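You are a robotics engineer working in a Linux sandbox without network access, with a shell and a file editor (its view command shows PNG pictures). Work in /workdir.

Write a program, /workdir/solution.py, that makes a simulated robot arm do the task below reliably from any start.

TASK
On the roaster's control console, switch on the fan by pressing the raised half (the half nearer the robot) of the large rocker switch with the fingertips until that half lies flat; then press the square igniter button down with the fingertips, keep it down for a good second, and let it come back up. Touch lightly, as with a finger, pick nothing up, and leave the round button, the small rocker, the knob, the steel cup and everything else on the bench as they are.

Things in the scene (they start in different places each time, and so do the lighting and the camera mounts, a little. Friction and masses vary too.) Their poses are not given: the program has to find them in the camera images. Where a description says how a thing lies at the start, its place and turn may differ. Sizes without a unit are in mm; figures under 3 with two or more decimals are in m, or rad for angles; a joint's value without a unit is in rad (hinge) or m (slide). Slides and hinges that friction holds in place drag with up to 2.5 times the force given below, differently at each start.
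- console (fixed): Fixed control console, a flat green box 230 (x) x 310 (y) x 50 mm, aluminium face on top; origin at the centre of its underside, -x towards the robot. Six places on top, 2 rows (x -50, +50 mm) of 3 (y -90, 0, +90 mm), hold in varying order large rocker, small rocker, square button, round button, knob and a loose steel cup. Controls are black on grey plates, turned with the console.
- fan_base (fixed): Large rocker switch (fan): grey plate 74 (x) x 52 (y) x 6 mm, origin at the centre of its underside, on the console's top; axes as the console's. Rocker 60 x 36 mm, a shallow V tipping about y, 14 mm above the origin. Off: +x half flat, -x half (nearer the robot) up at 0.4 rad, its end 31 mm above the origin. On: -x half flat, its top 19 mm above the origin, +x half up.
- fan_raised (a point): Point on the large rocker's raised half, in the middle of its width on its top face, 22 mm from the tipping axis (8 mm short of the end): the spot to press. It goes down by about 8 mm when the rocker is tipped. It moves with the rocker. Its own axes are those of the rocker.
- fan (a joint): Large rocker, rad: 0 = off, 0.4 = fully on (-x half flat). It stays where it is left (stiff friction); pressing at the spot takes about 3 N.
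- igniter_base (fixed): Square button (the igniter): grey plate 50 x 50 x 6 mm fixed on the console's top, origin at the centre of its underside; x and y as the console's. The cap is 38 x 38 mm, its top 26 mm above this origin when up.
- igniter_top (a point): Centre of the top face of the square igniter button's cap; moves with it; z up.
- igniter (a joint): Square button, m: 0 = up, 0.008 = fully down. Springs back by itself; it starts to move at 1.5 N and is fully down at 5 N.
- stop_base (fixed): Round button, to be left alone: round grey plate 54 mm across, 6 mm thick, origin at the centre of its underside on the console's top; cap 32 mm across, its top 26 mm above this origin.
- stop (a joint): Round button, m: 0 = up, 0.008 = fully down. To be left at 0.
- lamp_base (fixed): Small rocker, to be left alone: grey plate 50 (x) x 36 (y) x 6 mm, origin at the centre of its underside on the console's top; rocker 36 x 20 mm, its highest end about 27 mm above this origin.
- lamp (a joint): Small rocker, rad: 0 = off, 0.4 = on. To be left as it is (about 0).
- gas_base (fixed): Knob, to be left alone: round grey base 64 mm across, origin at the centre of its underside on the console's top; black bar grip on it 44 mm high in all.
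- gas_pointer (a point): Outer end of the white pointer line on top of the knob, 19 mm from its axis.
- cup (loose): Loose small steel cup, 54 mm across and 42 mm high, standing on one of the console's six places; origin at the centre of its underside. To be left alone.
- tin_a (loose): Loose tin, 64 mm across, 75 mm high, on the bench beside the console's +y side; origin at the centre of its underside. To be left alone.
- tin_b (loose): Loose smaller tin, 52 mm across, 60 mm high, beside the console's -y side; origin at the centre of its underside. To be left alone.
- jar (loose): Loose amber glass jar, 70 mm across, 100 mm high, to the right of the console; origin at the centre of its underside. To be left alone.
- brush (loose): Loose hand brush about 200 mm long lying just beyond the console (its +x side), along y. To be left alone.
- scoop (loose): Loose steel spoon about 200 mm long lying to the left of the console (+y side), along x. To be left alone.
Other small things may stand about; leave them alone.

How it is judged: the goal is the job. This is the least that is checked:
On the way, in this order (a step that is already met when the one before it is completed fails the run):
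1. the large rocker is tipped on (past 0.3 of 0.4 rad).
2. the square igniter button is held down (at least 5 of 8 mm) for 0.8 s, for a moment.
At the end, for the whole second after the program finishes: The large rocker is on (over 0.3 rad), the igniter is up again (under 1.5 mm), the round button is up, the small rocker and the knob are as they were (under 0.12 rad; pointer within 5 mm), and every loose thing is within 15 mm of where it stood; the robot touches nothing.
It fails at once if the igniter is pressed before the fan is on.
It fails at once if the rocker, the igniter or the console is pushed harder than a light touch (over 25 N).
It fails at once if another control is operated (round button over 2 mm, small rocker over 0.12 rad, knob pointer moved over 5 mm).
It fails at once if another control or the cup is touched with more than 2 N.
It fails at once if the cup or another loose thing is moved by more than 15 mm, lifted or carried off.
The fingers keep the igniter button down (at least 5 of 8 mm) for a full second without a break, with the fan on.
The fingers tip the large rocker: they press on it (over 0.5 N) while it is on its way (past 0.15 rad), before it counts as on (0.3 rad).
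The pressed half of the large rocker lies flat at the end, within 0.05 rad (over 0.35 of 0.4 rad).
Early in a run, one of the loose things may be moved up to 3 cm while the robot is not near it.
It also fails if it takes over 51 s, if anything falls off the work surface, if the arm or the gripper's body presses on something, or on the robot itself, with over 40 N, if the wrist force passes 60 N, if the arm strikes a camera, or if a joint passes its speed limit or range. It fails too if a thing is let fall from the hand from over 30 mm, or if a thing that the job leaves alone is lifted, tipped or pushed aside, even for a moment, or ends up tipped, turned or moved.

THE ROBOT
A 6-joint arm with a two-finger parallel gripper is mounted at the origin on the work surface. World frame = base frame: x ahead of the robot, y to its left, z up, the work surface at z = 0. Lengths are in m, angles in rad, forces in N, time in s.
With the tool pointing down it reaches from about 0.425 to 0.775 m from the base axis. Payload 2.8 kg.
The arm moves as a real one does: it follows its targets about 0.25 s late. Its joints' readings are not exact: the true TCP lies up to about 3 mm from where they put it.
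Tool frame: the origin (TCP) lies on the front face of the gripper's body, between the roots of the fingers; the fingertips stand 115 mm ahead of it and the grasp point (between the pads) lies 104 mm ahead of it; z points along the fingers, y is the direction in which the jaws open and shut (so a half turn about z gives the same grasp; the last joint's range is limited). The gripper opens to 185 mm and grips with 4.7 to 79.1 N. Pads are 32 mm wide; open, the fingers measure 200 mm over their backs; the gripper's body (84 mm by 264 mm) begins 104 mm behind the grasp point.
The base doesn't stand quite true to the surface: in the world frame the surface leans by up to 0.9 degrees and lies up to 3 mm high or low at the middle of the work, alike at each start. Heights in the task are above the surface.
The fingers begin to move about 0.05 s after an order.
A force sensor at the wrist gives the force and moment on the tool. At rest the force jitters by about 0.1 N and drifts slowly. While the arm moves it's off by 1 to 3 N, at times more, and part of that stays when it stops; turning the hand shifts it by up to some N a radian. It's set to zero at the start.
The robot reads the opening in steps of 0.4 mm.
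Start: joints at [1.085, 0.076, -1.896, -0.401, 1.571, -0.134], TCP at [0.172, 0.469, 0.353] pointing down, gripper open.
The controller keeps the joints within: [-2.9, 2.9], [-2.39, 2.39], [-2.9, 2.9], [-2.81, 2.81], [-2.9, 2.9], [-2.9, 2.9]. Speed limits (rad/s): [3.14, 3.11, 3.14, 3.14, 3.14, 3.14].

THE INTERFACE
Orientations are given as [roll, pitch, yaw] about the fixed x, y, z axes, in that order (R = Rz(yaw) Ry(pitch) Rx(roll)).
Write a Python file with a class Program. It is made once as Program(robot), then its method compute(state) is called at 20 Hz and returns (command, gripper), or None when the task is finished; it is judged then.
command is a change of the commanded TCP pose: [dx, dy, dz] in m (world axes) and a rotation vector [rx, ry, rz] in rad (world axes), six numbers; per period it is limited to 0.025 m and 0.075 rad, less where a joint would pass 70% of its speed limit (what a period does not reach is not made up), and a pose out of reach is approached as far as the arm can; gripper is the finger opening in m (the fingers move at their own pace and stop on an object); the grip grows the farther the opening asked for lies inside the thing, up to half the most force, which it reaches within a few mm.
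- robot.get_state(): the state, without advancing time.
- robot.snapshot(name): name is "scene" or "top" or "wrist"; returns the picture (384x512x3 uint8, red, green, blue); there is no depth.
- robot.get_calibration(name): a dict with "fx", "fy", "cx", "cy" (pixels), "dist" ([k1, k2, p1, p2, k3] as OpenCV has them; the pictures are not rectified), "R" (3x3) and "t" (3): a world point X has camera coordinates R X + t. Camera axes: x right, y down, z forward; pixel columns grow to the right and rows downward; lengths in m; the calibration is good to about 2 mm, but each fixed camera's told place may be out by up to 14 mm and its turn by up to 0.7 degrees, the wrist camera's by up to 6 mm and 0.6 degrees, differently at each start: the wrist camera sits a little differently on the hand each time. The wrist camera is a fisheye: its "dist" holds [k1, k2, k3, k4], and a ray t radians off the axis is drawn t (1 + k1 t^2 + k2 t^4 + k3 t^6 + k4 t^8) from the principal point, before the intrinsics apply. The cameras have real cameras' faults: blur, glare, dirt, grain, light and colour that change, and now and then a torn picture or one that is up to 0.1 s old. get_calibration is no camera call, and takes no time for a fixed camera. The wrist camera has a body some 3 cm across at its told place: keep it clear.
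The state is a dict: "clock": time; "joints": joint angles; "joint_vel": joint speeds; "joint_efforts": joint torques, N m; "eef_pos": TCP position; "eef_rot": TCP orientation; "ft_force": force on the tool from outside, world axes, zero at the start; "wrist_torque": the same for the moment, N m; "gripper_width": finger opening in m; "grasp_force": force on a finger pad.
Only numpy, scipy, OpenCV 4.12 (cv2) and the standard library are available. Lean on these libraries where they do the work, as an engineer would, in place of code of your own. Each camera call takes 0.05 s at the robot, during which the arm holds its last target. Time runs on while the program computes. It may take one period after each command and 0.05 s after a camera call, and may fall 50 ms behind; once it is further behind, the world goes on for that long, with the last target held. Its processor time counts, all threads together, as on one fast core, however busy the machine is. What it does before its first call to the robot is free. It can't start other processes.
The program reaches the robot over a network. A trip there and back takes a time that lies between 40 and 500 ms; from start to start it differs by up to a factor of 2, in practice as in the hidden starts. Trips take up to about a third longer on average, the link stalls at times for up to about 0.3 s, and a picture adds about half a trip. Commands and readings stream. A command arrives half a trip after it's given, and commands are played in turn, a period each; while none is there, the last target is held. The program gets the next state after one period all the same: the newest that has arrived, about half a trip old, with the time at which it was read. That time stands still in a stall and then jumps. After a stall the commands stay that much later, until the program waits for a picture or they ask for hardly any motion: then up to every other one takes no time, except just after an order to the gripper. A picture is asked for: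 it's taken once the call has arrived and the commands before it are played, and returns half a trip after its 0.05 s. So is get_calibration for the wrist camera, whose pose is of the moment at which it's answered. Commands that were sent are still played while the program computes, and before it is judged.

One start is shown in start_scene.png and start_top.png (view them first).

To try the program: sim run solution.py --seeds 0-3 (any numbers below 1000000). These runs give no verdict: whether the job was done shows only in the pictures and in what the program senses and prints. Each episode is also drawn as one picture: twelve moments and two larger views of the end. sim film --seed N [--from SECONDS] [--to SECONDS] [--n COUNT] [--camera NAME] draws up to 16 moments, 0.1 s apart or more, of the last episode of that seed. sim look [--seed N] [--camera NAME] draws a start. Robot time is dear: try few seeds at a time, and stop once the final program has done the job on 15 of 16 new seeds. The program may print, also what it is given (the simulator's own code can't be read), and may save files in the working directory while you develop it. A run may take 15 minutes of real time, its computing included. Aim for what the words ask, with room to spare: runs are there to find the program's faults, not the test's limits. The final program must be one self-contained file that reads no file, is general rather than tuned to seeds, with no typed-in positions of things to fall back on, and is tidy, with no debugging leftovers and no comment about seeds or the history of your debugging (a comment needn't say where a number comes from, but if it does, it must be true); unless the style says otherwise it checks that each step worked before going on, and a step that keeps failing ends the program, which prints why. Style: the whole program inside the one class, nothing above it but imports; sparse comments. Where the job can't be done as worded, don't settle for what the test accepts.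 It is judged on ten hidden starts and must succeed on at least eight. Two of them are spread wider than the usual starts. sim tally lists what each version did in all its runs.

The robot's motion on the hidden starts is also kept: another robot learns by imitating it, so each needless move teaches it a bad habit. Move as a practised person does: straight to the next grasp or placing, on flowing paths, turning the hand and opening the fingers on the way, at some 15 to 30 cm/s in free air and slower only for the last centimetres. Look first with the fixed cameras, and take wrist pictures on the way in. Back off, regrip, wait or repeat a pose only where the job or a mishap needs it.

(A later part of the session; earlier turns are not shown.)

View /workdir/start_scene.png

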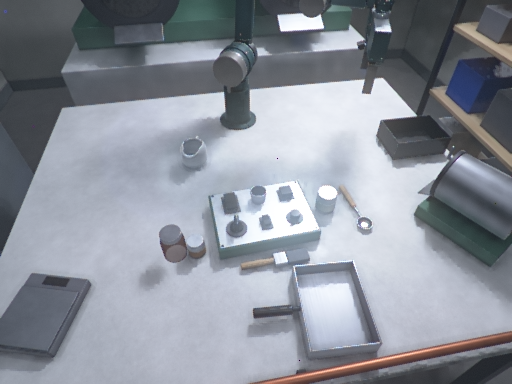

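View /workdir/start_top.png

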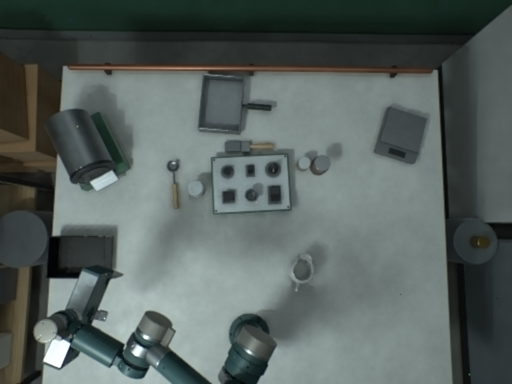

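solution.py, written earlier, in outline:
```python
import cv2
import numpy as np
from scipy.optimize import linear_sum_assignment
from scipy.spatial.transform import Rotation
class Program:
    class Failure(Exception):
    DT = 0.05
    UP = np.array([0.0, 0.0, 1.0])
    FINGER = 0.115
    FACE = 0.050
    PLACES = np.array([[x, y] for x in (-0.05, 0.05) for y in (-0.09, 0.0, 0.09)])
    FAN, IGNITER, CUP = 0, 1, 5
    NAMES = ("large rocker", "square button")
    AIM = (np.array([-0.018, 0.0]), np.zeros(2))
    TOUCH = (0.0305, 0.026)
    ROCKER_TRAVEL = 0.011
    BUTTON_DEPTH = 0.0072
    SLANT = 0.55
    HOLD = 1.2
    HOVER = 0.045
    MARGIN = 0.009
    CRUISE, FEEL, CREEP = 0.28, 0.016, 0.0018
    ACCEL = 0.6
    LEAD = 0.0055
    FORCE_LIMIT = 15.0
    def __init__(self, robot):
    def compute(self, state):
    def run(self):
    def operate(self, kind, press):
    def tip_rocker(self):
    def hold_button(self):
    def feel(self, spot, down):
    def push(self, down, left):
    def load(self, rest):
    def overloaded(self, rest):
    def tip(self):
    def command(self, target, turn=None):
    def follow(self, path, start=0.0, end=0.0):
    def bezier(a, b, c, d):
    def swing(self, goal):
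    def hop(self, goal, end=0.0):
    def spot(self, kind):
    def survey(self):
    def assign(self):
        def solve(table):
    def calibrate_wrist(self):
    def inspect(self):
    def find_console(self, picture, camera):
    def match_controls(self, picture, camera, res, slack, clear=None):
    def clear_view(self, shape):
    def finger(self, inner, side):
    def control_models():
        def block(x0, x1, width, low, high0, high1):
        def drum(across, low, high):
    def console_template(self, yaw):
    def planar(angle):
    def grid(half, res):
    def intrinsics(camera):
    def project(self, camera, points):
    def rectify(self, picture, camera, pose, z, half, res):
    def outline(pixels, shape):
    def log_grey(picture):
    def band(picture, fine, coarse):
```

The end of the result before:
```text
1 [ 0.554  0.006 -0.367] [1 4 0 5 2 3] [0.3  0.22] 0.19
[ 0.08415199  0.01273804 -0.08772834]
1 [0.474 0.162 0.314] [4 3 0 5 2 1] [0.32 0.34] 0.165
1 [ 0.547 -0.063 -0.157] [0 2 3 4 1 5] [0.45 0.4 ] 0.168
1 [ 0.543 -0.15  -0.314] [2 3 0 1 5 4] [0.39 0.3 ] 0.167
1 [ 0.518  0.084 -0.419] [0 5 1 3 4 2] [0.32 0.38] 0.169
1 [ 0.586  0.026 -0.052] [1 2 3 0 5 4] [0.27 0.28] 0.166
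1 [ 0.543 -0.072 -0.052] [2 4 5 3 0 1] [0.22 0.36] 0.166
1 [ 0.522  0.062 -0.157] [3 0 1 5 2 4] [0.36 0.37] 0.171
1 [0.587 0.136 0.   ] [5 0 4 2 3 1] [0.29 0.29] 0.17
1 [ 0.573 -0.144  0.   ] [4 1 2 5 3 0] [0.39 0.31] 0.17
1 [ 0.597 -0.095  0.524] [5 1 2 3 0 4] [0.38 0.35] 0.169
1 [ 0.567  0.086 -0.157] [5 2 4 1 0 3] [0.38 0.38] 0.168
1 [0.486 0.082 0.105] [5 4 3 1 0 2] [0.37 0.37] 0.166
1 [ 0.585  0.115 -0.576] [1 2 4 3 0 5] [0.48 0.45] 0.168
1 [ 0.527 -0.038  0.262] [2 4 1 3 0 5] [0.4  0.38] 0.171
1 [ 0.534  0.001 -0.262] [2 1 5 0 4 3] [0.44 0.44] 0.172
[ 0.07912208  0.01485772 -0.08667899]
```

```bash
cd /workdir; cat solution.py wrap.txt > dev.py; sim run dev.py --seeds 0-1
cat > c.py <<'E'
import pickle,glob,sys,numpy as np
np.set_printoptions(precision=2,suppress=True,linewidth=200)
D=pickle.load(open(sorted(glob.glob('data/r_*'))[int(sys.argv[1])],'rb'))
print([(n,s['clock']) for n,i,s in D['pics']], -D['mount']['R'].T@D['mount']['t']*1e3)
for i,(t,p,tip,st) in enumerate(D['log']):
    if tip[2]<.12 or i%5==0: print(t[:6],round(st['clock'],2),p*1e3,'z %.2f'%(tip[2]*1e3),(tip-p)*1e3,st['ft_force'])
E
python3 c.py -1
```

```text
seed 0: ran (5.93 s, 0.09 s of it while the program computed)
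  peaks (forces smoothed over 0.04 s; joint_speed as a share of its limit): {'wrist_N': 1.04, 'joint_speed': 0.18}
  printed:
    inspect [ 0.5541  0.0057 -0.3665] [ 0.5541  0.0057 -0.3665] [1 4 0 5 2 3] set()
    inspect [ 0.5541  0.0057 -0.3665] [ 0.5541  0.0057 -0.3665] [1 4 0 5 2 3] set()
    inspect [ 0.5541  0.0057 -0.3665] [ 0.547   0.0073 -0.3856] [1 4 0 5 2 3] {1}
    inspect [ 0.547   0.0073 -0.3856] [ 0.5429  0.0065 -0.3892] [1 4 0 5 2 3] {1}
    stopped: could not make out the large rocker
    data/r_1799213854411.pkl
seed 1: ran (14.98 s, 0.1 s of it while the program computed)
  peaks (forces smoothed over 0.04 s; joint_speed as a share of its limit): {'wrist_N': 8.73, 'joint_speed': 0.19}
  printed:
    inspect [0.4739 0.1624 0.3142] [0.4876 0.1417 0.3074] [4 3 0 5 2 1] {1}
    inspect [0.4876 0.1417 0.3074] [0.4889 0.1406 0.3163] [4 3 0 5 2 1] {1}
    inspect [0.4889 0.1406 0.3163] [0.4845 0.1453 0.3047] [4 3 0 5 2 1] {0, 1}
    rocker flat after 10.1 mm
    button held 7.3 mm down with 4.5 N
    done
    data/r_1799213858852.pkl
seed 0 drawn, picture: /workdir/pics/film_19_0.png
seed 1 drawn, picture: /workdir/pics/film_19_1.png
2 run
[('top', 0.1333), ('wrist', 0.5333), ('wrist', 3.0), ('wrist', 3.5667), ('wrist', 3.8667)] [ 83.95  17.91 -89.85]
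follow 0.0 [173.49 468.54 237.6 ] z 237.71 [-1.44  0.42  0.11] [0. 0. 0.]
follow 0.79 [201.98 459.42 235.5 ] z 237.71 [-29.93   9.53   2.21] [-0.03  0.08  0.01]
follow 1.03 [260.68 434.39 231.17] z 238.09 [-76.08  30.3    6.92] [-1.35 -0.18  0.87]
follow 1.29 [320.68 398.8  226.09] z 234.38 [-91.15  48.93   8.3 ] [-0.53  0.16  1.07]
follow 1.54 [375.19 355.43 219.77] z 229.75 [-87.02  62.91   9.98] [-0.26  0.44  0.37]
follow 1.78 [423.16 305.33 210.83] z 224.78 [-83.08  78.18  13.94] [-1.02  0.82  0.63]
follow 2.03 [463.55 250.09 196.5 ] z 218.93 [-72.19  89.91  22.42] [-0.27  0.69 -0.02]
follow 2.28 [494.13 194.91 168.92] z 211.15 [-55.05  94.59  42.23] [1.11 0.51 1.31]
follow 2.52 [504.04 172.93 133.77] z 193.71 [-28.12  62.59  59.94] [-0.51  0.82  1.55]
follow 2.79 [505.97 169.77 125.5 ] z 159.68 [-5.22 18.48 34.18] [-0.02 -0.87  0.92]
follow 3.26 [517.72 151.95 125.5 ] z 128.66 [-12.12  20.67   3.16] [-0.36  0.59 -0.21]
follow 3.92 [519.44 152.38 118.37] z 126.39 [-0.52 -0.71  8.03] [-0.54  0.21 -0.19]
follow 4.17 [519.74 156.34  91.32] z 124.45 [-0.35 -5.19 33.14] [-1.15  0.03 -0.38]
feel 4.32 [519.74 156.35  89.5 ] z 116.95 [ 3.72 -4.07 27.45] [ 0.57 -0.26  0.67]
feel 4.38 [519.74 156.35  89.5 ] z 110.45 [ 3.05 -3.47 20.95] [ 0.06 -0.09  0.71]
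feel 4.42 [519.74 156.35  89.5 ] z 105.95 [ 2.55 -3.1  16.45] [-0.07 -0.18 -0.1 ]
feel 4.47 [519.74 156.35  89.5 ] z 101.29 [ 2.12 -2.7  11.79] [-0.09  0.08 -0.61]
feel 4.53 [519.74 156.35  89.5 ] z 97.10 [ 1.59 -2.2   7.6 ] [ 0.47  0.15 -0.42]
feel 4.58 [519.57 156.3   89.17] z 94.67 [ 1.37 -1.68  5.5 ] [ 0.07 -0.05 -0.19]
feel 4.62 [519.15 156.17  88.37] z 93.39 [ 1.62 -1.17  5.02] [-0.23  0.01 -0.23]
feel 4.67 [518.73 156.04  87.57] z 92.39 [ 1.96 -0.56  4.82] [-0.3  -0.31 -0.28]
feel 4.72 [518.31 155.91  86.77] z 91.95 [ 2.38 -0.08  5.18] [-0.27 -0.04  0.11]
feel 4.78 [517.99 155.81  86.16] z 91.66 [2.69 0.29 5.5 ] [-0.28  0.02  0.17]
feel 4.83 [517.85 155.77  85.91] z 91.41 [2.78 0.52 5.5 ] [-0.22  0.17  0.08]
feel 4.87 [517.7  155.72  85.63] z 91.13 [2.84 0.67 5.5 ] [-0.06  0.08  0.21]
feel 4.92 [517.38 155.62  85.02] z 90.52 [2.86 0.82 5.5 ] [-0.36  0.05  0.1 ]
feel 4.97 [517.02 155.51  84.32] z 89.82 [2.85 0.91 5.5 ] [-0.38 -0.22  0.34]
feel 5.02 [516.68 155.41  83.68] z 89.18 [2.83 0.95 5.5 ] [-0.44 -0.26  0.31]
feel 5.07 [516.29 155.29  82.93] z 88.43 [2.78 1.   5.5 ] [-0.51 -0.15  0.09]
feel 5.12 [515.95 155.18  82.3 ] z 87.80 [2.77 1.03 5.5 ] [-0.31 -0.05  0.11]
feel 5.17 [515.64 155.09  81.69] z 87.19 [2.79 1.09 5.5 ] [-0.33 -0.09  0.22]
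feel 5.22 [515.42 155.02  81.27] z 86.77 [2.8  1.12 5.5 ] [-0.26  0.19  0.17]
feel 5.27 [515.13 154.93  80.74] z 86.24 [2.81 1.16 5.5 ] [-0.23  0.16  0.01]
feel 5.32 [514.81 154.83  80.13] z 85.63 [2.81 1.2  5.5 ] [-0.44 -0.01  0.38]
feel 5.36 [514.53 154.74  79.58] z 85.08 [2.79 1.24 5.5 ] [-0.32 -0.16  0.18]
feel 5.42 [514.12 154.62  78.8 ] z 84.30 [2.75 1.29 5.5 ] [-0.28 -0.06 -0.12]
feel 5.47 [513.72 154.5   78.05] z 83.55 [2.72 1.33 5.5 ] [-0.39 -0.04  0.07]
feel 5.51 [513.52 154.44  77.67] z 83.17 [2.71 1.36 5.5 ] [-0.28 -0.05  0.15]
feel 5.58 [513.13 154.31  76.92] z 82.42 [2.71 1.42 5.5 ] [-0.07 -0.    0.08]
feel 5.62 [512.84 154.23  76.37] z 81.87 [2.71 1.46 5.5 ] [-0.46  0.12  0.13]
feel 5.66 [512.64 154.16  75.99] z 81.49 [2.71 1.49 5.5 ] [-0.3  -0.02  0.12]
feel 5.72 [512.26 154.05  75.27] z 80.77 [2.7  1.53 5.5 ] [-0.51  0.02 -0.14]
feel 5.77 [511.92 153.94  74.62] z 80.12 [2.67 1.58 5.5 ] [-0.42  0.1   0.03]
feel 5.82 [511.59 153.84  73.99] z 79.49 [2.65 1.62 5.5 ] [-0.47 -0.05 -0.07]
feel 5.88 [511.21 153.72  73.27] z 78.77 [2.63 1.67 5.5 ] [-0.43 -0.14  0.05]
feel 5.92 [510.9  153.63  72.68] z 78.18 [2.61 1.71 5.5 ] [-0.53  0.11 -0.2 ]
feel 5.97 [510.65 153.55  72.21] z 77.71 [2.61 1.74 5.5 ] [-0.71 -0.01 -0.  ]
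feel 6.03 [510.3  153.45  71.55] z 77.05 [2.61 1.79 5.5 ] [-0.38 -0.06  0.01]
feel 6.07 [510.04 153.36  71.05] z 76.55 [2.61 1.82 5.5 ] [-0.23 -0.19  0.35]
feel 6.11 [509.77 153.28  70.53] z 76.03 [2.59 1.86 5.5 ] [-0.39  0.26  0.13]
tip_ro 6.17 [509.51 153.2   70.04] z 75.54 [2.74 1.92 5.5 ] [0.4  0.04 3.37]
tip_ro 6.22 [509.36 153.16  69.76] z 75.26 [2.86 1.95 5.5 ] [-1.42 -0.19  4.91]
tip_ro 6.27 [509.08 153.07  69.22] z 74.72 [2.81 1.97 5.5 ] [-0.94 -0.52  4.43]
tip_ro 6.31 [508.8  152.98  68.69] z 74.19 [2.8  1.91 5.5 ] [-0.41  0.07  3.79]
tip_ro 6.37 [508.4  152.86  67.93] z 73.43 [2.81 1.82 5.5 ] [-0.13  1.26  3.1 ]
tip_ro 6.42 [508.02 152.74  67.2 ] z 72.70 [2.83 1.76 5.5 ] [0.9  2.32 3.06]
tip_ro 6.47 [507.72 152.65  66.63] z 72.13 [2.87 1.7  5.5 ] [1.14 2.37 2.68]
tip_ro 6.52 [507.53 152.59  66.28] z 71.69 [2.84 1.62 5.41] [0.97 2.2  2.81]
tip_ro 6.58 [507.43 152.56  66.07] z 71.07 [2.64 1.43 5.  ] [0.91 2.5  3.07]
tip_ro 6.62 [507.36 152.54  65.95] z 70.62 [2.48 1.29 4.67] [1.23 2.34 2.73]
tip_ro 6.67 [507.31 152.53  65.86] z 69.92 [2.17 1.07 4.05] [1.36 1.89 2.88]
tip_ro 6.72 [507.27 152.51  65.77] z 69.27 [1.88 0.88 3.5 ] [1.44 1.47 3.13]
tip_ro 6.78 [507.27 152.51  65.77] z 68.65 [1.54 0.68 2.87] [1.56 1.63 2.75]
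tip_ro 6.83 [507.22 152.5   65.68] z 68.11 [1.29 0.54 2.42] [1.71 1.52 2.67]
tip_ro 6.87 [507.17 152.48  65.59] z 67.74 [1.14 0.45 2.15] [1.99 1.55 2.76]
tip_ro 6.92 [507.13 152.47  65.5 ] z 67.42 [1.02 0.38 1.91] [1.66 1.48 2.72]
tip_ro 6.97 [507.08 152.45  65.41] z 67.17 [0.94 0.34 1.76] [1.89 1.35 3.03]
tip_ro 7.02 [507.03 152.44  65.32] z 67.01 [0.91 0.32 1.69] [2.12 1.18 2.92]
tip_ro 7.07 [506.98 152.42  65.23] z 66.89 [0.9  0.32 1.66] [2.25 1.1  2.81]
tip_ro 7.12 [506.94 152.41  65.14] z 66.81 [0.92 0.33 1.67] [2.2  1.27 3.01]
tip_ro 7.17 [506.89 152.4   65.05] z 66.70 [0.91 0.33 1.65] [2.32 1.09 2.84]
tip_ro 7.22 [506.84 152.38  64.96] z 66.61 [0.89 0.33 1.65] [2.24 0.97 2.95]
tip_ro 7.28 [506.79 152.37  64.87] z 66.47 [0.84 0.33 1.6 ] [2.28 0.48 2.87]
tip_ro 7.32 [506.75 152.35  64.78] z 66.38 [0.83 0.32 1.59] [2.22 0.47 3.05]
tip_ro 7.37 [506.7  152.34  64.69] z 66.27 [0.81 0.33 1.58] [2.11 0.49 3.12]
tip_ro 7.42 [506.65 152.32  64.6 ] z 66.18 [0.81 0.33 1.58] [2.21 0.42 2.99]
tip_ro 7.47 [506.6  152.31  64.51] z 66.08 [0.8  0.33 1.57] [2.34 0.37 3.27]
tip_ro 7.53 [506.56 152.29  64.42] z 65.98 [0.8  0.33 1.56] [2.24 0.46 3.02]
tip_ro 7.57 [506.51 152.28  64.33] z 65.91 [0.81 0.34 1.58] [2.22 0.42 3.15]
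tip_ro 7.62 [506.46 152.26  64.24] z 65.84 [0.84 0.36 1.59] [2.46 0.52 3.15]
tip_ro 7.67 [506.42 152.25  64.15] z 65.79 [0.88 0.37 1.63] [2.55 0.26 3.52]
tip_ro 7.72 [506.37 152.24  64.06] z 65.73 [0.92 0.38 1.67] [2.54 0.3  3.98]
tip_ro 7.77 [506.32 152.22  63.97] z 65.70 [0.96 0.4  1.72] [2.41 0.23 4.48]
tip_ro 7.83 [506.27 152.21  63.88] z 65.65 [1.01 0.4  1.77] [2.25 0.32 5.18]
follow 7.87 [506.3  152.17  66.88] z 65.63 [ 0.99  0.45 -1.25] [1.77 0.07 6.2 ]
follow 7.92 [506.43 151.97  71.37] z 65.62 [ 0.86  0.64 -5.75] [ 1.23 -0.13  7.1 ]
follow 7.97 [506.8  151.43  77.34] z 65.61 [  0.5    1.18 -11.73] [ 0.99 -0.19  7.76]
follow 8.02 [507.6  150.26  84.7 ] z 65.60 [ -0.3    2.36 -19.1 ] [ 0.57 -0.25  8.51]
follow 8.07 [509.11 148.04  93.28] z 65.60 [ -1.81   4.57 -27.69] [ 0.94 -0.19  8.85]
follow 8.12 [511.69 144.25 102.71] z 65.60 [ -4.39   8.36 -37.12] [ 1.06 -0.22  8.87]
follow 8.17 [515.76 138.26 112.25] z 65.66 [ -8.6   14.33 -46.6 ] [4.53 0.79 4.65]
follow 8.22 [521.67 129.58 120.68] z 65.77 [-16.49  22.5  -54.9 ] [1.32 0.74 1.22]
follow 8.27 [528.9  118.95 126.09] z 66.35 [-26.11  32.41 -59.75] [-1.37  0.1  -1.93]
follow 8.32 [536.7  107.49 127.62] z 70.37 [-35.02  42.81 -57.25] [-1.58  0.56 -1.54]
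follow 8.38 [544.    96.76 125.22] z 76.32 [-41.26  52.24 -48.9 ] [-0.96  0.47  0.21]
follow 8.41 [549.86  88.15 119.85] z 81.05 [-45.8   59.53 -38.8 ] [-0.19  0.45 -0.09]
follow 8.47 [554.05  81.99 112.85] z 91.49 [-45.99  61.35 -21.36] [-0.74  1.21 -0.97]
follow 8.52 [556.69  78.11 105.48] z 98.14 [-45.09  61.14  -7.34] [-1.62  1.21  0.35]
follow 8.57 [558.15  75.97  98.72] z 105.48 [-41.2   56.95   6.76] [-0.93  1.13  0.41]
follow 8.62 [558.84  74.95  93.1 ] z 111.29 [-35.67  50.31  18.19] [-0.31  1.31  0.6 ]
follow 8.67 [559.11  74.56  88.87] z 115.13 [-29.48  42.27  26.26] [-1.13  0.36  0.24]
follow 8.72 [559.18  74.45  86.12] z 117.36 [-23.03  33.93  31.24] [-0.19 -0.55  1.51]
follow 8.78 [559.18  74.44  85.  ] z 116.10 [-16.86  24.84  31.1 ] [ 0.82 -0.82  2.2 ]
feel 8.82 [559.18  74.44  85.  ] z 112.45 [-14.16  19.18  27.45] [ 0.09 -1.39  0.15]
feel 8.88 [559.18  74.44  85.  ] z 106.46 [-10.5   12.85  21.46] [ 0.01 -1.2   0.21]
feel 8.93 [559.18  74.44  85.  ] z 101.17 [-7.98  8.88 16.17] [-0.59 -0.52 -0.7 ]
feel 8.96 [559.18  74.44  85.  ] z 97.85 [-6.7   6.9  12.85] [-0.36 -0.6  -0.5 ]
feel 9.02 [559.18  74.44  85.  ] z 93.14 [-4.8   4.44  8.14] [-0.3  -0.77 -1.2 ]
feel 9.07 [559.18  74.44  84.91] z 90.41 [-3.39  3.12  5.5 ] [-0.09 -0.28 -0.68]
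feel 9.12 [559.18  74.44  84.11] z 88.56 [-2.07  2.16  4.45] [-0.39 -0.1  -0.17]
feel 9.17 [559.18  74.44  83.31] z 87.87 [-1.3   1.74  4.56] [-0.31 -0.25 -0.19]
feel 9.22 [559.18  74.44  82.51] z 87.40 [-0.48  1.34  4.89] [ 0.05 -0.05  0.1 ]
feel 9.27 [559.18  74.44  81.74] z 87.24 [-0.05  1.15  5.5 ] [-0.24  0.1   0.02]
feel 9.32 [559.18  74.44  81.6 ] z 87.10 [0.39 0.95 5.5 ] [-0.49  0.05  0.14]
feel 9.37 [559.18  74.44  81.51] z 87.01 [0.7  0.83 5.5 ] [-0.38 -0.11  0.22]
feel 9.43 [559.18  74.44  81.23] z 86.73 [1.08 0.7  5.5 ] [-0.48  0.18  0.1 ]
feel 9.46 [559.18  74.44  80.99] z 86.49 [1.31 0.63 5.5 ] [-0.41  0.13 -0.1 ]
feel 9.51 [559.18  74.44  80.55] z 86.05 [1.63 0.55 5.5 ] [-0.42 -0.05  0.03]
feel 9.57 [559.18  74.44  79.9 ] z 85.40 [1.98 0.46 5.5 ] [-0.28  0.24  0.3 ]
feel 9.62 [559.18  74.44  79.42] z 84.92 [2.1 0.4 5.5] [-0.18 -0.11  0.46]
feel 9.68 [559.18  74.44  78.75] z 84.25 [1.82 0.34 5.5 ] [-0.07  0.01  0.06]
feel 9.71 [559.18  74.44  78.29] z 83.79 [1.56 0.3  5.5 ] [-0.23  0.11  0.27]
feel 9.78 [559.18  74.44  77.49] z 82.97 [1.13 0.27 5.48] [-0.47 -0.05  0.35]
feel 9.82 [559.18  74.44  76.95] z 82.45 [0.95 0.25 5.5 ] [-0.3   0.05  0.32]
feel 9.87 [559.18  74.44  76.51] z 82.01 [0.85 0.24 5.5 ] [-0.23 -0.08  0.19]
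feel 9.92 [559.18  74.44  75.96] z 81.46 [0.75 0.22 5.5 ] [-0.52 -0.01  0.05]
feel 9.97 [559.18  74.44  75.28] z 80.78 [0.65 0.21 5.5 ] [-0.43  0.04 -0.05]
feel 10.02 [559.18  74.44  74.78] z 80.28 [0.59 0.21 5.5 ] [-0.38  0.13 -0.06]
feel 10.07 [559.18  74.44  74.05] z 79.55 [0.52 0.2  5.5 ] [-0.14 -0.06  0.13]
feel 10.12 [559.18  74.44  73.42] z 78.92 [0.45 0.2  5.5 ] [-0.2  -0.03  0.29]
feel 10.18 [559.18  74.44  72.83] z 78.33 [0.42 0.19 5.5 ] [-0.27  0.09  0.3 ]
feel 10.22 [559.18  74.44  72.25] z 77.75 [0.4 0.2 5.5] [-0.16 -0.12  0.25]
feel 10.28 [559.18  74.44  71.68] z 77.18 [0.39 0.19 5.5 ] [-0.19 -0.31  0.12]
feel 10.32 [559.18  74.44  71.2 ] z 76.70 [0.4  0.19 5.5 ] [-0.02 -0.28  0.13]
feel 10.37 [559.18  74.44  70.6 ] z 76.10 [0.39 0.19 5.5 ] [-0.23 -0.15  0.2 ]
feel 10.43 [559.18  74.44  69.87] z 75.37 [0.37 0.19 5.5 ] [-0.29 -0.07  0.24]
feel 10.47 [559.18  74.44  69.25] z 74.75 [0.35 0.19 5.5 ] [-0.11 -0.12  0.08]
feel 10.52 [559.18  74.44  68.74] z 74.24 [0.35 0.19 5.5 ] [-0.11 -0.28  0.09]
hold_b 10.57 [559.18  74.44  68.21] z 73.71 [0.39 0.19 5.5 ] [-1.37 -0.03  1.59]
hold_b 10.62 [559.18  74.44  67.82] z 73.09 [0.4  0.19 5.27] [-1.21 -0.28  1.52]
hold_b 10.68 [559.18  74.44  67.6 ] z 72.53 [0.41 0.19 4.94] [-1.84 -0.45  2.04]
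hold_b 10.72 [559.18  74.44  67.46] z 72.04 [0.41 0.19 4.58] [-1.95 -0.54  2.31]
hold_b 10.78 [559.18  74.44  67.37] z 71.34 [0.41 0.18 3.97] [-2.03 -0.43  2.48]
hold_b 10.82 [559.18  74.44  67.28] z 70.76 [0.42 0.17 3.48] [-2.16 -0.47  2.86]
hold_b 10.88 [559.18  74.44  67.19] z 70.22 [0.43 0.17 3.02] [-2.08 -0.77  3.1 ]
hold_b 10.93 [559.18  74.44  67.1 ] z 69.73 [0.43 0.16 2.63] [-1.89 -0.92  3.28]
hold_b 10.97 [559.18  74.44  67.01] z 69.32 [0.43 0.16 2.31] [-1.92 -1.04  3.57]
hold_b 11.03 [559.18  74.44  66.92] z 69.01 [0.44 0.16 2.09] [-2.13 -1.07  3.55]
hold_b 11.07 [559.18  74.44  66.83] z 68.78 [0.44 0.16 1.94] [-2.21 -1.11  3.74]
hold_b 11.12 [559.18  74.44  66.74] z 68.59 [0.44 0.15 1.84] [-2.07 -1.08  3.65]
hold_b 11.17 [559.18  74.44  66.65] z 68.45 [0.45 0.15 1.8 ] [-2.09 -1.27  3.74]
hold_b 11.22 [559.18  74.44  66.56] z 68.29 [0.44 0.17 1.73] [-2.19 -1.72  3.82]
hold_b 11.27 [559.18  74.44  66.47] z 68.19 [0.44 0.17 1.71] [-2.16 -1.8   3.82]
hold_b 11.32 [559.18  74.44  66.38] z 68.07 [0.45 0.16 1.69] [-2.16 -1.68  4.03]
hold_b 11.38 [559.18  74.44  66.29] z 67.94 [0.45 0.16 1.65] [-1.95 -1.83  4.06]
hold_b 11.42 [559.18  74.44  66.2 ] z 67.86 [0.45 0.17 1.65] [-2.08 -1.86  3.95]
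hold_b 11.46 [559.18  74.44  66.11] z 67.77 [0.45 0.16 1.66] [-2.07 -1.91  4.09]
hold_b 11.52 [559.18  74.44  66.02] z 67.66 [0.45 0.16 1.63] [-1.97 -2.04  4.17]
hold_b 11.57 [559.18  74.44  65.93] z 67.54 [0.45 0.16 1.61] [-1.98 -2.    4.16]
hold_b 11.62 [559.18  74.44  65.84] z 67.44 [0.45 0.16 1.6 ] [-1.99 -2.02  4.14]
hold_b 11.68 [559.18  74.44  65.84] z 67.35 [0.45 0.16 1.51] [-1.91 -2.13  4.26]
hold_b 11.72 [559.18  74.44  65.84] z 67.28 [0.45 0.17 1.43] [-1.93 -2.47  4.31]
hold_b 11.78 [559.18  74.44  65.84] z 67.15 [0.45 0.16 1.31] [-1.89 -1.89  4.29]
hold_b 11.82 [559.18  74.44  65.84] z 67.06 [0.45 0.15 1.21] [-1.88 -1.88  4.34]
hold_b 11.87 [559.18  74.44  65.84] z 66.98 [0.45 0.15 1.14] [-1.95 -1.85  4.41]
hold_b 11.92 [559.18  74.44  65.84] z 66.90 [0.45 0.15 1.06] [-1.93 -1.84  4.44]
hold_b 11.97 [559.18  74.44  65.84] z 66.84 [0.45 0.15 0.99] [-1.69 -2.03  4.44]
hold_b 12.03 [559.18  74.44  65.84] z 66.79 [0.45 0.15 0.94] [-1.67 -2.    4.44]
hold_b 12.07 [559.18  74.44  65.84] z 66.76 [0.44 0.15 0.92] [-1.66 -2.07  4.45]
hold_b 12.12 [559.18  74.44  65.84] z 66.74 [0.44 0.15 0.89] [-1.55 -2.01  4.43]
hold_b 12.17 [559.18  74.44  65.84] z 66.73 [0.44 0.15 0.89] [-1.66 -1.98  4.47]
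hold_b 12.22 [559.18  74.44  65.84] z 66.72 [0.44 0.15 0.87] [-1.59 -2.01  4.6 ]
hold_b 12.28 [559.18  74.44  65.84] z 66.71 [0.44 0.15 0.86] [-1.52 -1.99  4.48]
hold_b 12.32 [559.18  74.44  65.84] z 66.71 [0.44 0.15 0.86] [-1.4  -1.91  4.5 ]
hold_b 12.36 [559.18  74.44  65.84] z 66.70 [0.44 0.15 0.86] [-1.4  -1.85  4.52]
hold_b 12.42 [559.18  74.44  65.84] z 66.69 [0.44 0.15 0.85] [-1.36 -2.06  4.57]
hold_b 12.47 [559.18  74.44  65.84] z 66.69 [0.43 0.15 0.85] [-1.34 -1.94  4.58]
hold_b 12.52 [559.18  74.44  65.84] z 66.69 [0.44 0.15 0.85] [-1.37 -1.9   4.57]
hold_b 12.57 [559.18  74.44  65.84] z 66.69 [0.44 0.15 0.85] [-1.24 -1.97  4.57]
follow 12.62 [559.18  74.44  68.84] z 66.68 [ 0.43  0.15 -2.16] [-1.18 -1.96  4.63]
follow 12.67 [559.18  74.44  73.34] z 66.68 [ 0.43  0.15 -6.66] [-1.21 -1.93  4.55]
follow 12.72 [559.18  74.44  79.34] z 66.69 [  0.44   0.15 -12.65] [-1.15 -1.92  4.53]
follow 12.78 [559.18  74.44  86.84] z 66.68 [  0.43   0.15 -20.16] [-1.07 -1.89  4.52]
follow 12.82 [559.18  74.44  95.84] z 66.68 [  0.43   0.16 -29.16] [-1.16 -1.82  4.59]
follow 12.87 [559.18  74.44 105.22] z 66.68 [  0.43   0.15 -38.53] [-1.12 -1.94  4.55]
follow 12.92 [559.18  74.44 113.09] z 66.77 [  0.3    0.15 -46.32] [ 3.82 -1.61  4.23]
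follow 12.97 [559.18  74.44 119.46] z 67.33 [ -1.     0.19 -52.13] [ 3.56 -0.11  3.73]
follow 13.03 [559.18  74.44 124.33] z 69.93 [ -2.75   0.24 -54.4 ] [1.48 0.11 1.75]
follow 13.07 [559.18  74.44 127.71] z 73.66 [ -3.22   0.25 -54.05] [0.7  0.18 0.52]
follow 13.12 [559.18  74.44 129.58] z 79.34 [ -3.53   0.25 -50.24] [-0.56  0.75 -0.22]
follow 13.17 [559.18  74.44 130.  ] z 86.10 [ -3.41   0.25 -43.9 ] [-0.48  0.65  0.42]
run 13.22 [559.18  74.44 130.  ] z 93.48 [ -2.95   0.26 -36.52] [ 0.66 -0.35  0.78]
run 13.28 [559.18  74.44 130.  ] z 101.92 [ -2.35   0.27 -28.08] [0.37 0.52 0.42]
run 13.32 [559.18  74.44 130.  ] z 107.42 [ -2.     0.27 -22.58] [0.35 0.7  0.42]
run 13.38 [559.18  74.44 130.  ] z 113.91 [ -1.68   0.28 -16.09] [-0.22  0.56  0.88]
 13.43 [559.18  74.44 130.  ] z 118.20 [ -1.55   0.27 -11.8 ] [-0.26 -0.34  0.27]
```

```bash
cd /workdir; cat > d.py <<'E'
import pickle,glob,sys,numpy as np,cv2
np.set_printoptions(precision=2,suppress=True,linewidth=200)
rows=[]
for f in sorted(glob.glob('data/r_*'))[-2:]:
    D=pickle.load(open(f,'rb')); L=[i for n,i,s in D['pics'][2:]]; L=[L[0],L[-1],D['end'][0]]
    rows.append(np.hstack([cv2.resize(i[70:300,130:380],None,fx=2,fy=2,interpolation=cv2.INTER_CUBIC) for i in L]))
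    for n,i,s in D['pics'][2:]: print(s['clock'],s['eef_pos']*1e3,s['joint_vel'])
cv2.imwrite('w.png',np.vstack(rows)[...,::-1])
E
python3 d.py
```

View /workdir/w.png

```text
3.425 [491.2   32.86 250.54] [-0.05  0.13 -0.1  -0.23  0.   -0.06]
3.6167 [491.09  31.03 244.31] [-0.    0.04 -0.02 -0.06  0.   -0.01]
3.8 [490.94  30.77 242.46] [-0.01  0.01 -0.01 -0.02 -0.   -0.  ]
4.2 [486.61  30.83 238.88] [ 0.   -0.05 -0.07 -0.02 -0.    0.07]
3.0 [504.65 175.29 252.11] [-0.05  0.14 -0.11 -0.24 -0.   -0.05]
3.5667 [513.79 157.07 240.64] [-0.09  0.03  0.07  0.   -0.   -0.07]
3.8667 [518.24 151.9  241.39] [-0.02  0.01  0.02  0.02  0.   -0.05]
```

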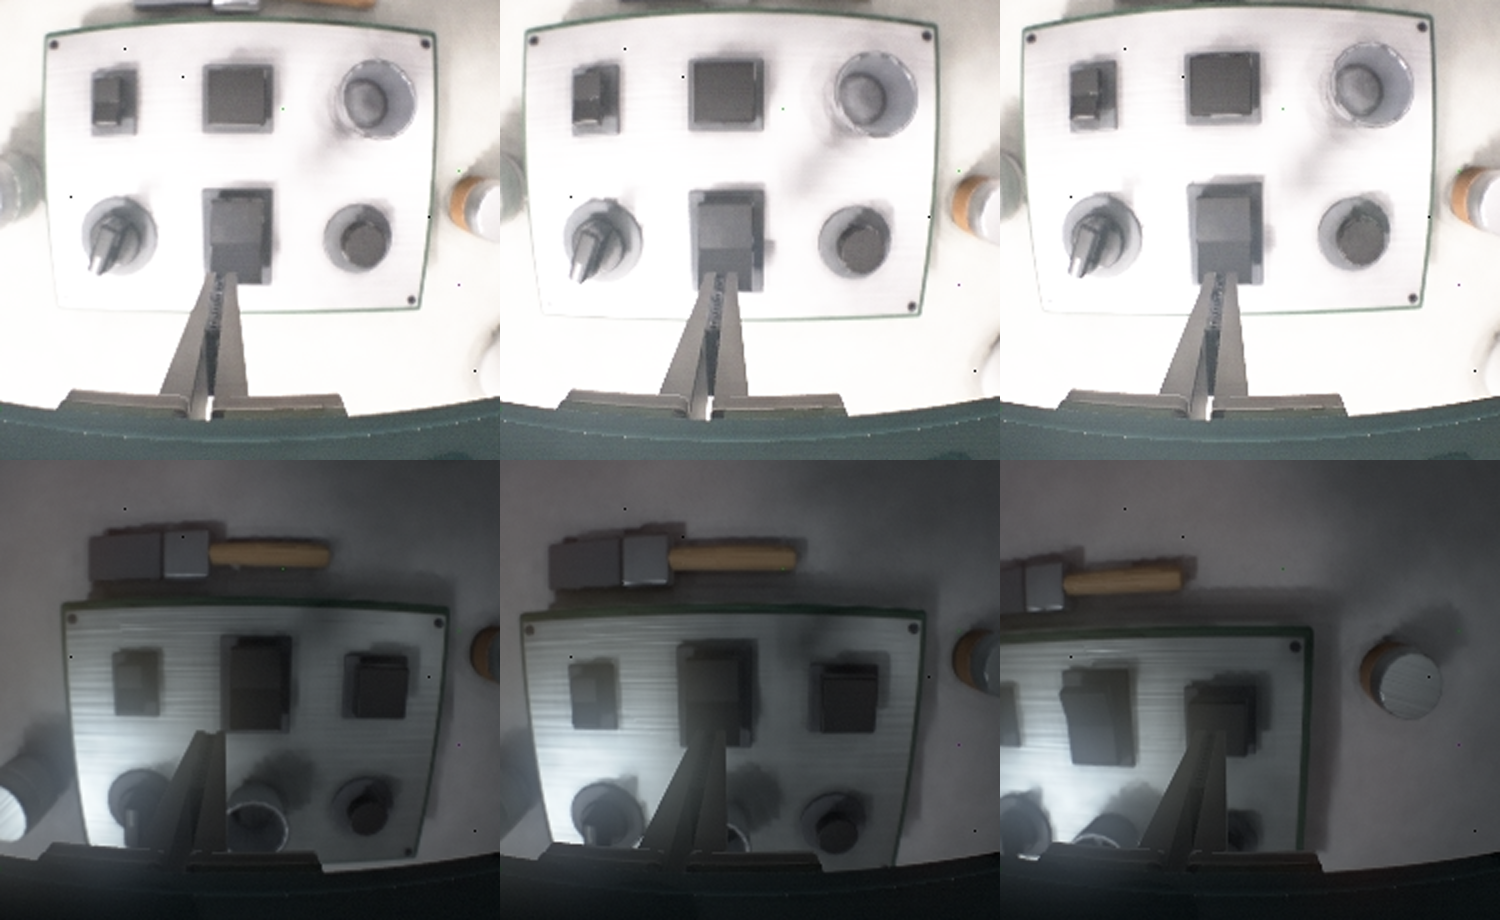

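```bash
cd /workdir; cat > e.py <<'E'
import pickle,glob,sys,numpy as np,cv2
from solution import Program
from scipy.spatial.transform import Rotation
np.set_printoptions(precision=2,suppress=True,linewidth=200)
rows=[]
for f in sorted(glob.glob('data/r_*'))[-2:]:
    D=pickle.load(open(f,'rb')); p=Program(None); p.mount=D['mount']; p.pose=D['pose']
    n,im,state=D['pics'][-1]
    R = p.mount["R"] @ Rotation.from_euler("xyz", state["eef_rot"]).as_matrix().T
    camera = dict(p.mount, R=R, t=p.mount["t"] - R @ state["eef_pos"])
    L=p.log_grey(im)
    m=p.match_controls(L,camera,.0015,.009,p.clear_view(L.shape)); print(D['layout']); print(m.max((2,3)).T)
    print([ (p.peak(m[q,k])*1.5).round(1).tolist() for k,q in enumerate(D['layout'])])
    v=p.rectify((im*(.5+.5*p.clear_view(L.shape)[...,None])).astype('u1'),camera,p.pose,.05,(.14,.18),.0005)
    eye=-camera["R"].T @ camera["t"]; eye = np.r_[(eye[:2] - p.pose[:2]) @ p.planar(p.pose[2]), eye[2] - p.FACE]
    v=(255*(v/v.max())**.6).astype('u1')
    for k,q in enumerate(D['layout']):
        for c,_ in p.models[k]:
            flat = eye[:2] + (c[:, :2] + p.PLACES[q] - eye[:2]) * eye[2] / (eye[2] - c[:, 2:])
            cv2.polylines(v,[cv2.convexHull(((flat+[.14,.18])/.0005)[:,::-1].astype('i4'))],True,(255,0,0))
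    rows.append(v[::-1,::-1])
cv2.imwrite('w.png',np.hstack(rows)[...,::-1])
E
python3 e.py
```

View /workdir/w.png

```text
[1 4 0 5 2 3]
[[0.2  0.35 0.14 0.11 0.25 0.15]
 [0.35 0.32 0.17 0.21 0.61 0.27]
 [0.45 0.25 0.26 0.4  0.33 0.31]
 [0.38 0.23 0.2  0.22 0.31 0.45]
 [0.28 0.23 0.2  0.23 0.2  0.11]
 [0.22 0.29 0.16 0.24 0.19 0.18]]
[[0.6, 3.3], [-1.3, -0.4], [4.4, 5.0], [-0.5, -2.7], [-0.3, -1.8], [5.9, -7.1]]
[4 3 0 5 2 1]
[[0.17 0.08 0.29 0.27 0.49 0.14]
 [0.15 0.04 0.27 0.6  0.35 0.32]
 [0.3  0.11 0.48 0.35 0.15 0.24]
 [0.2  0.08 0.19 0.48 0.22 0.58]
 [0.23 0.12 0.44 0.24 0.22 0.19]
 [0.27 0.11 0.37 0.21 0.2  0.19]]
[[2.7, -2.6], [4.5, 3.9], [2.6, 1.4], [3.9, -5.4], [3.6, -7.2], [1.5, -0.3]]
```

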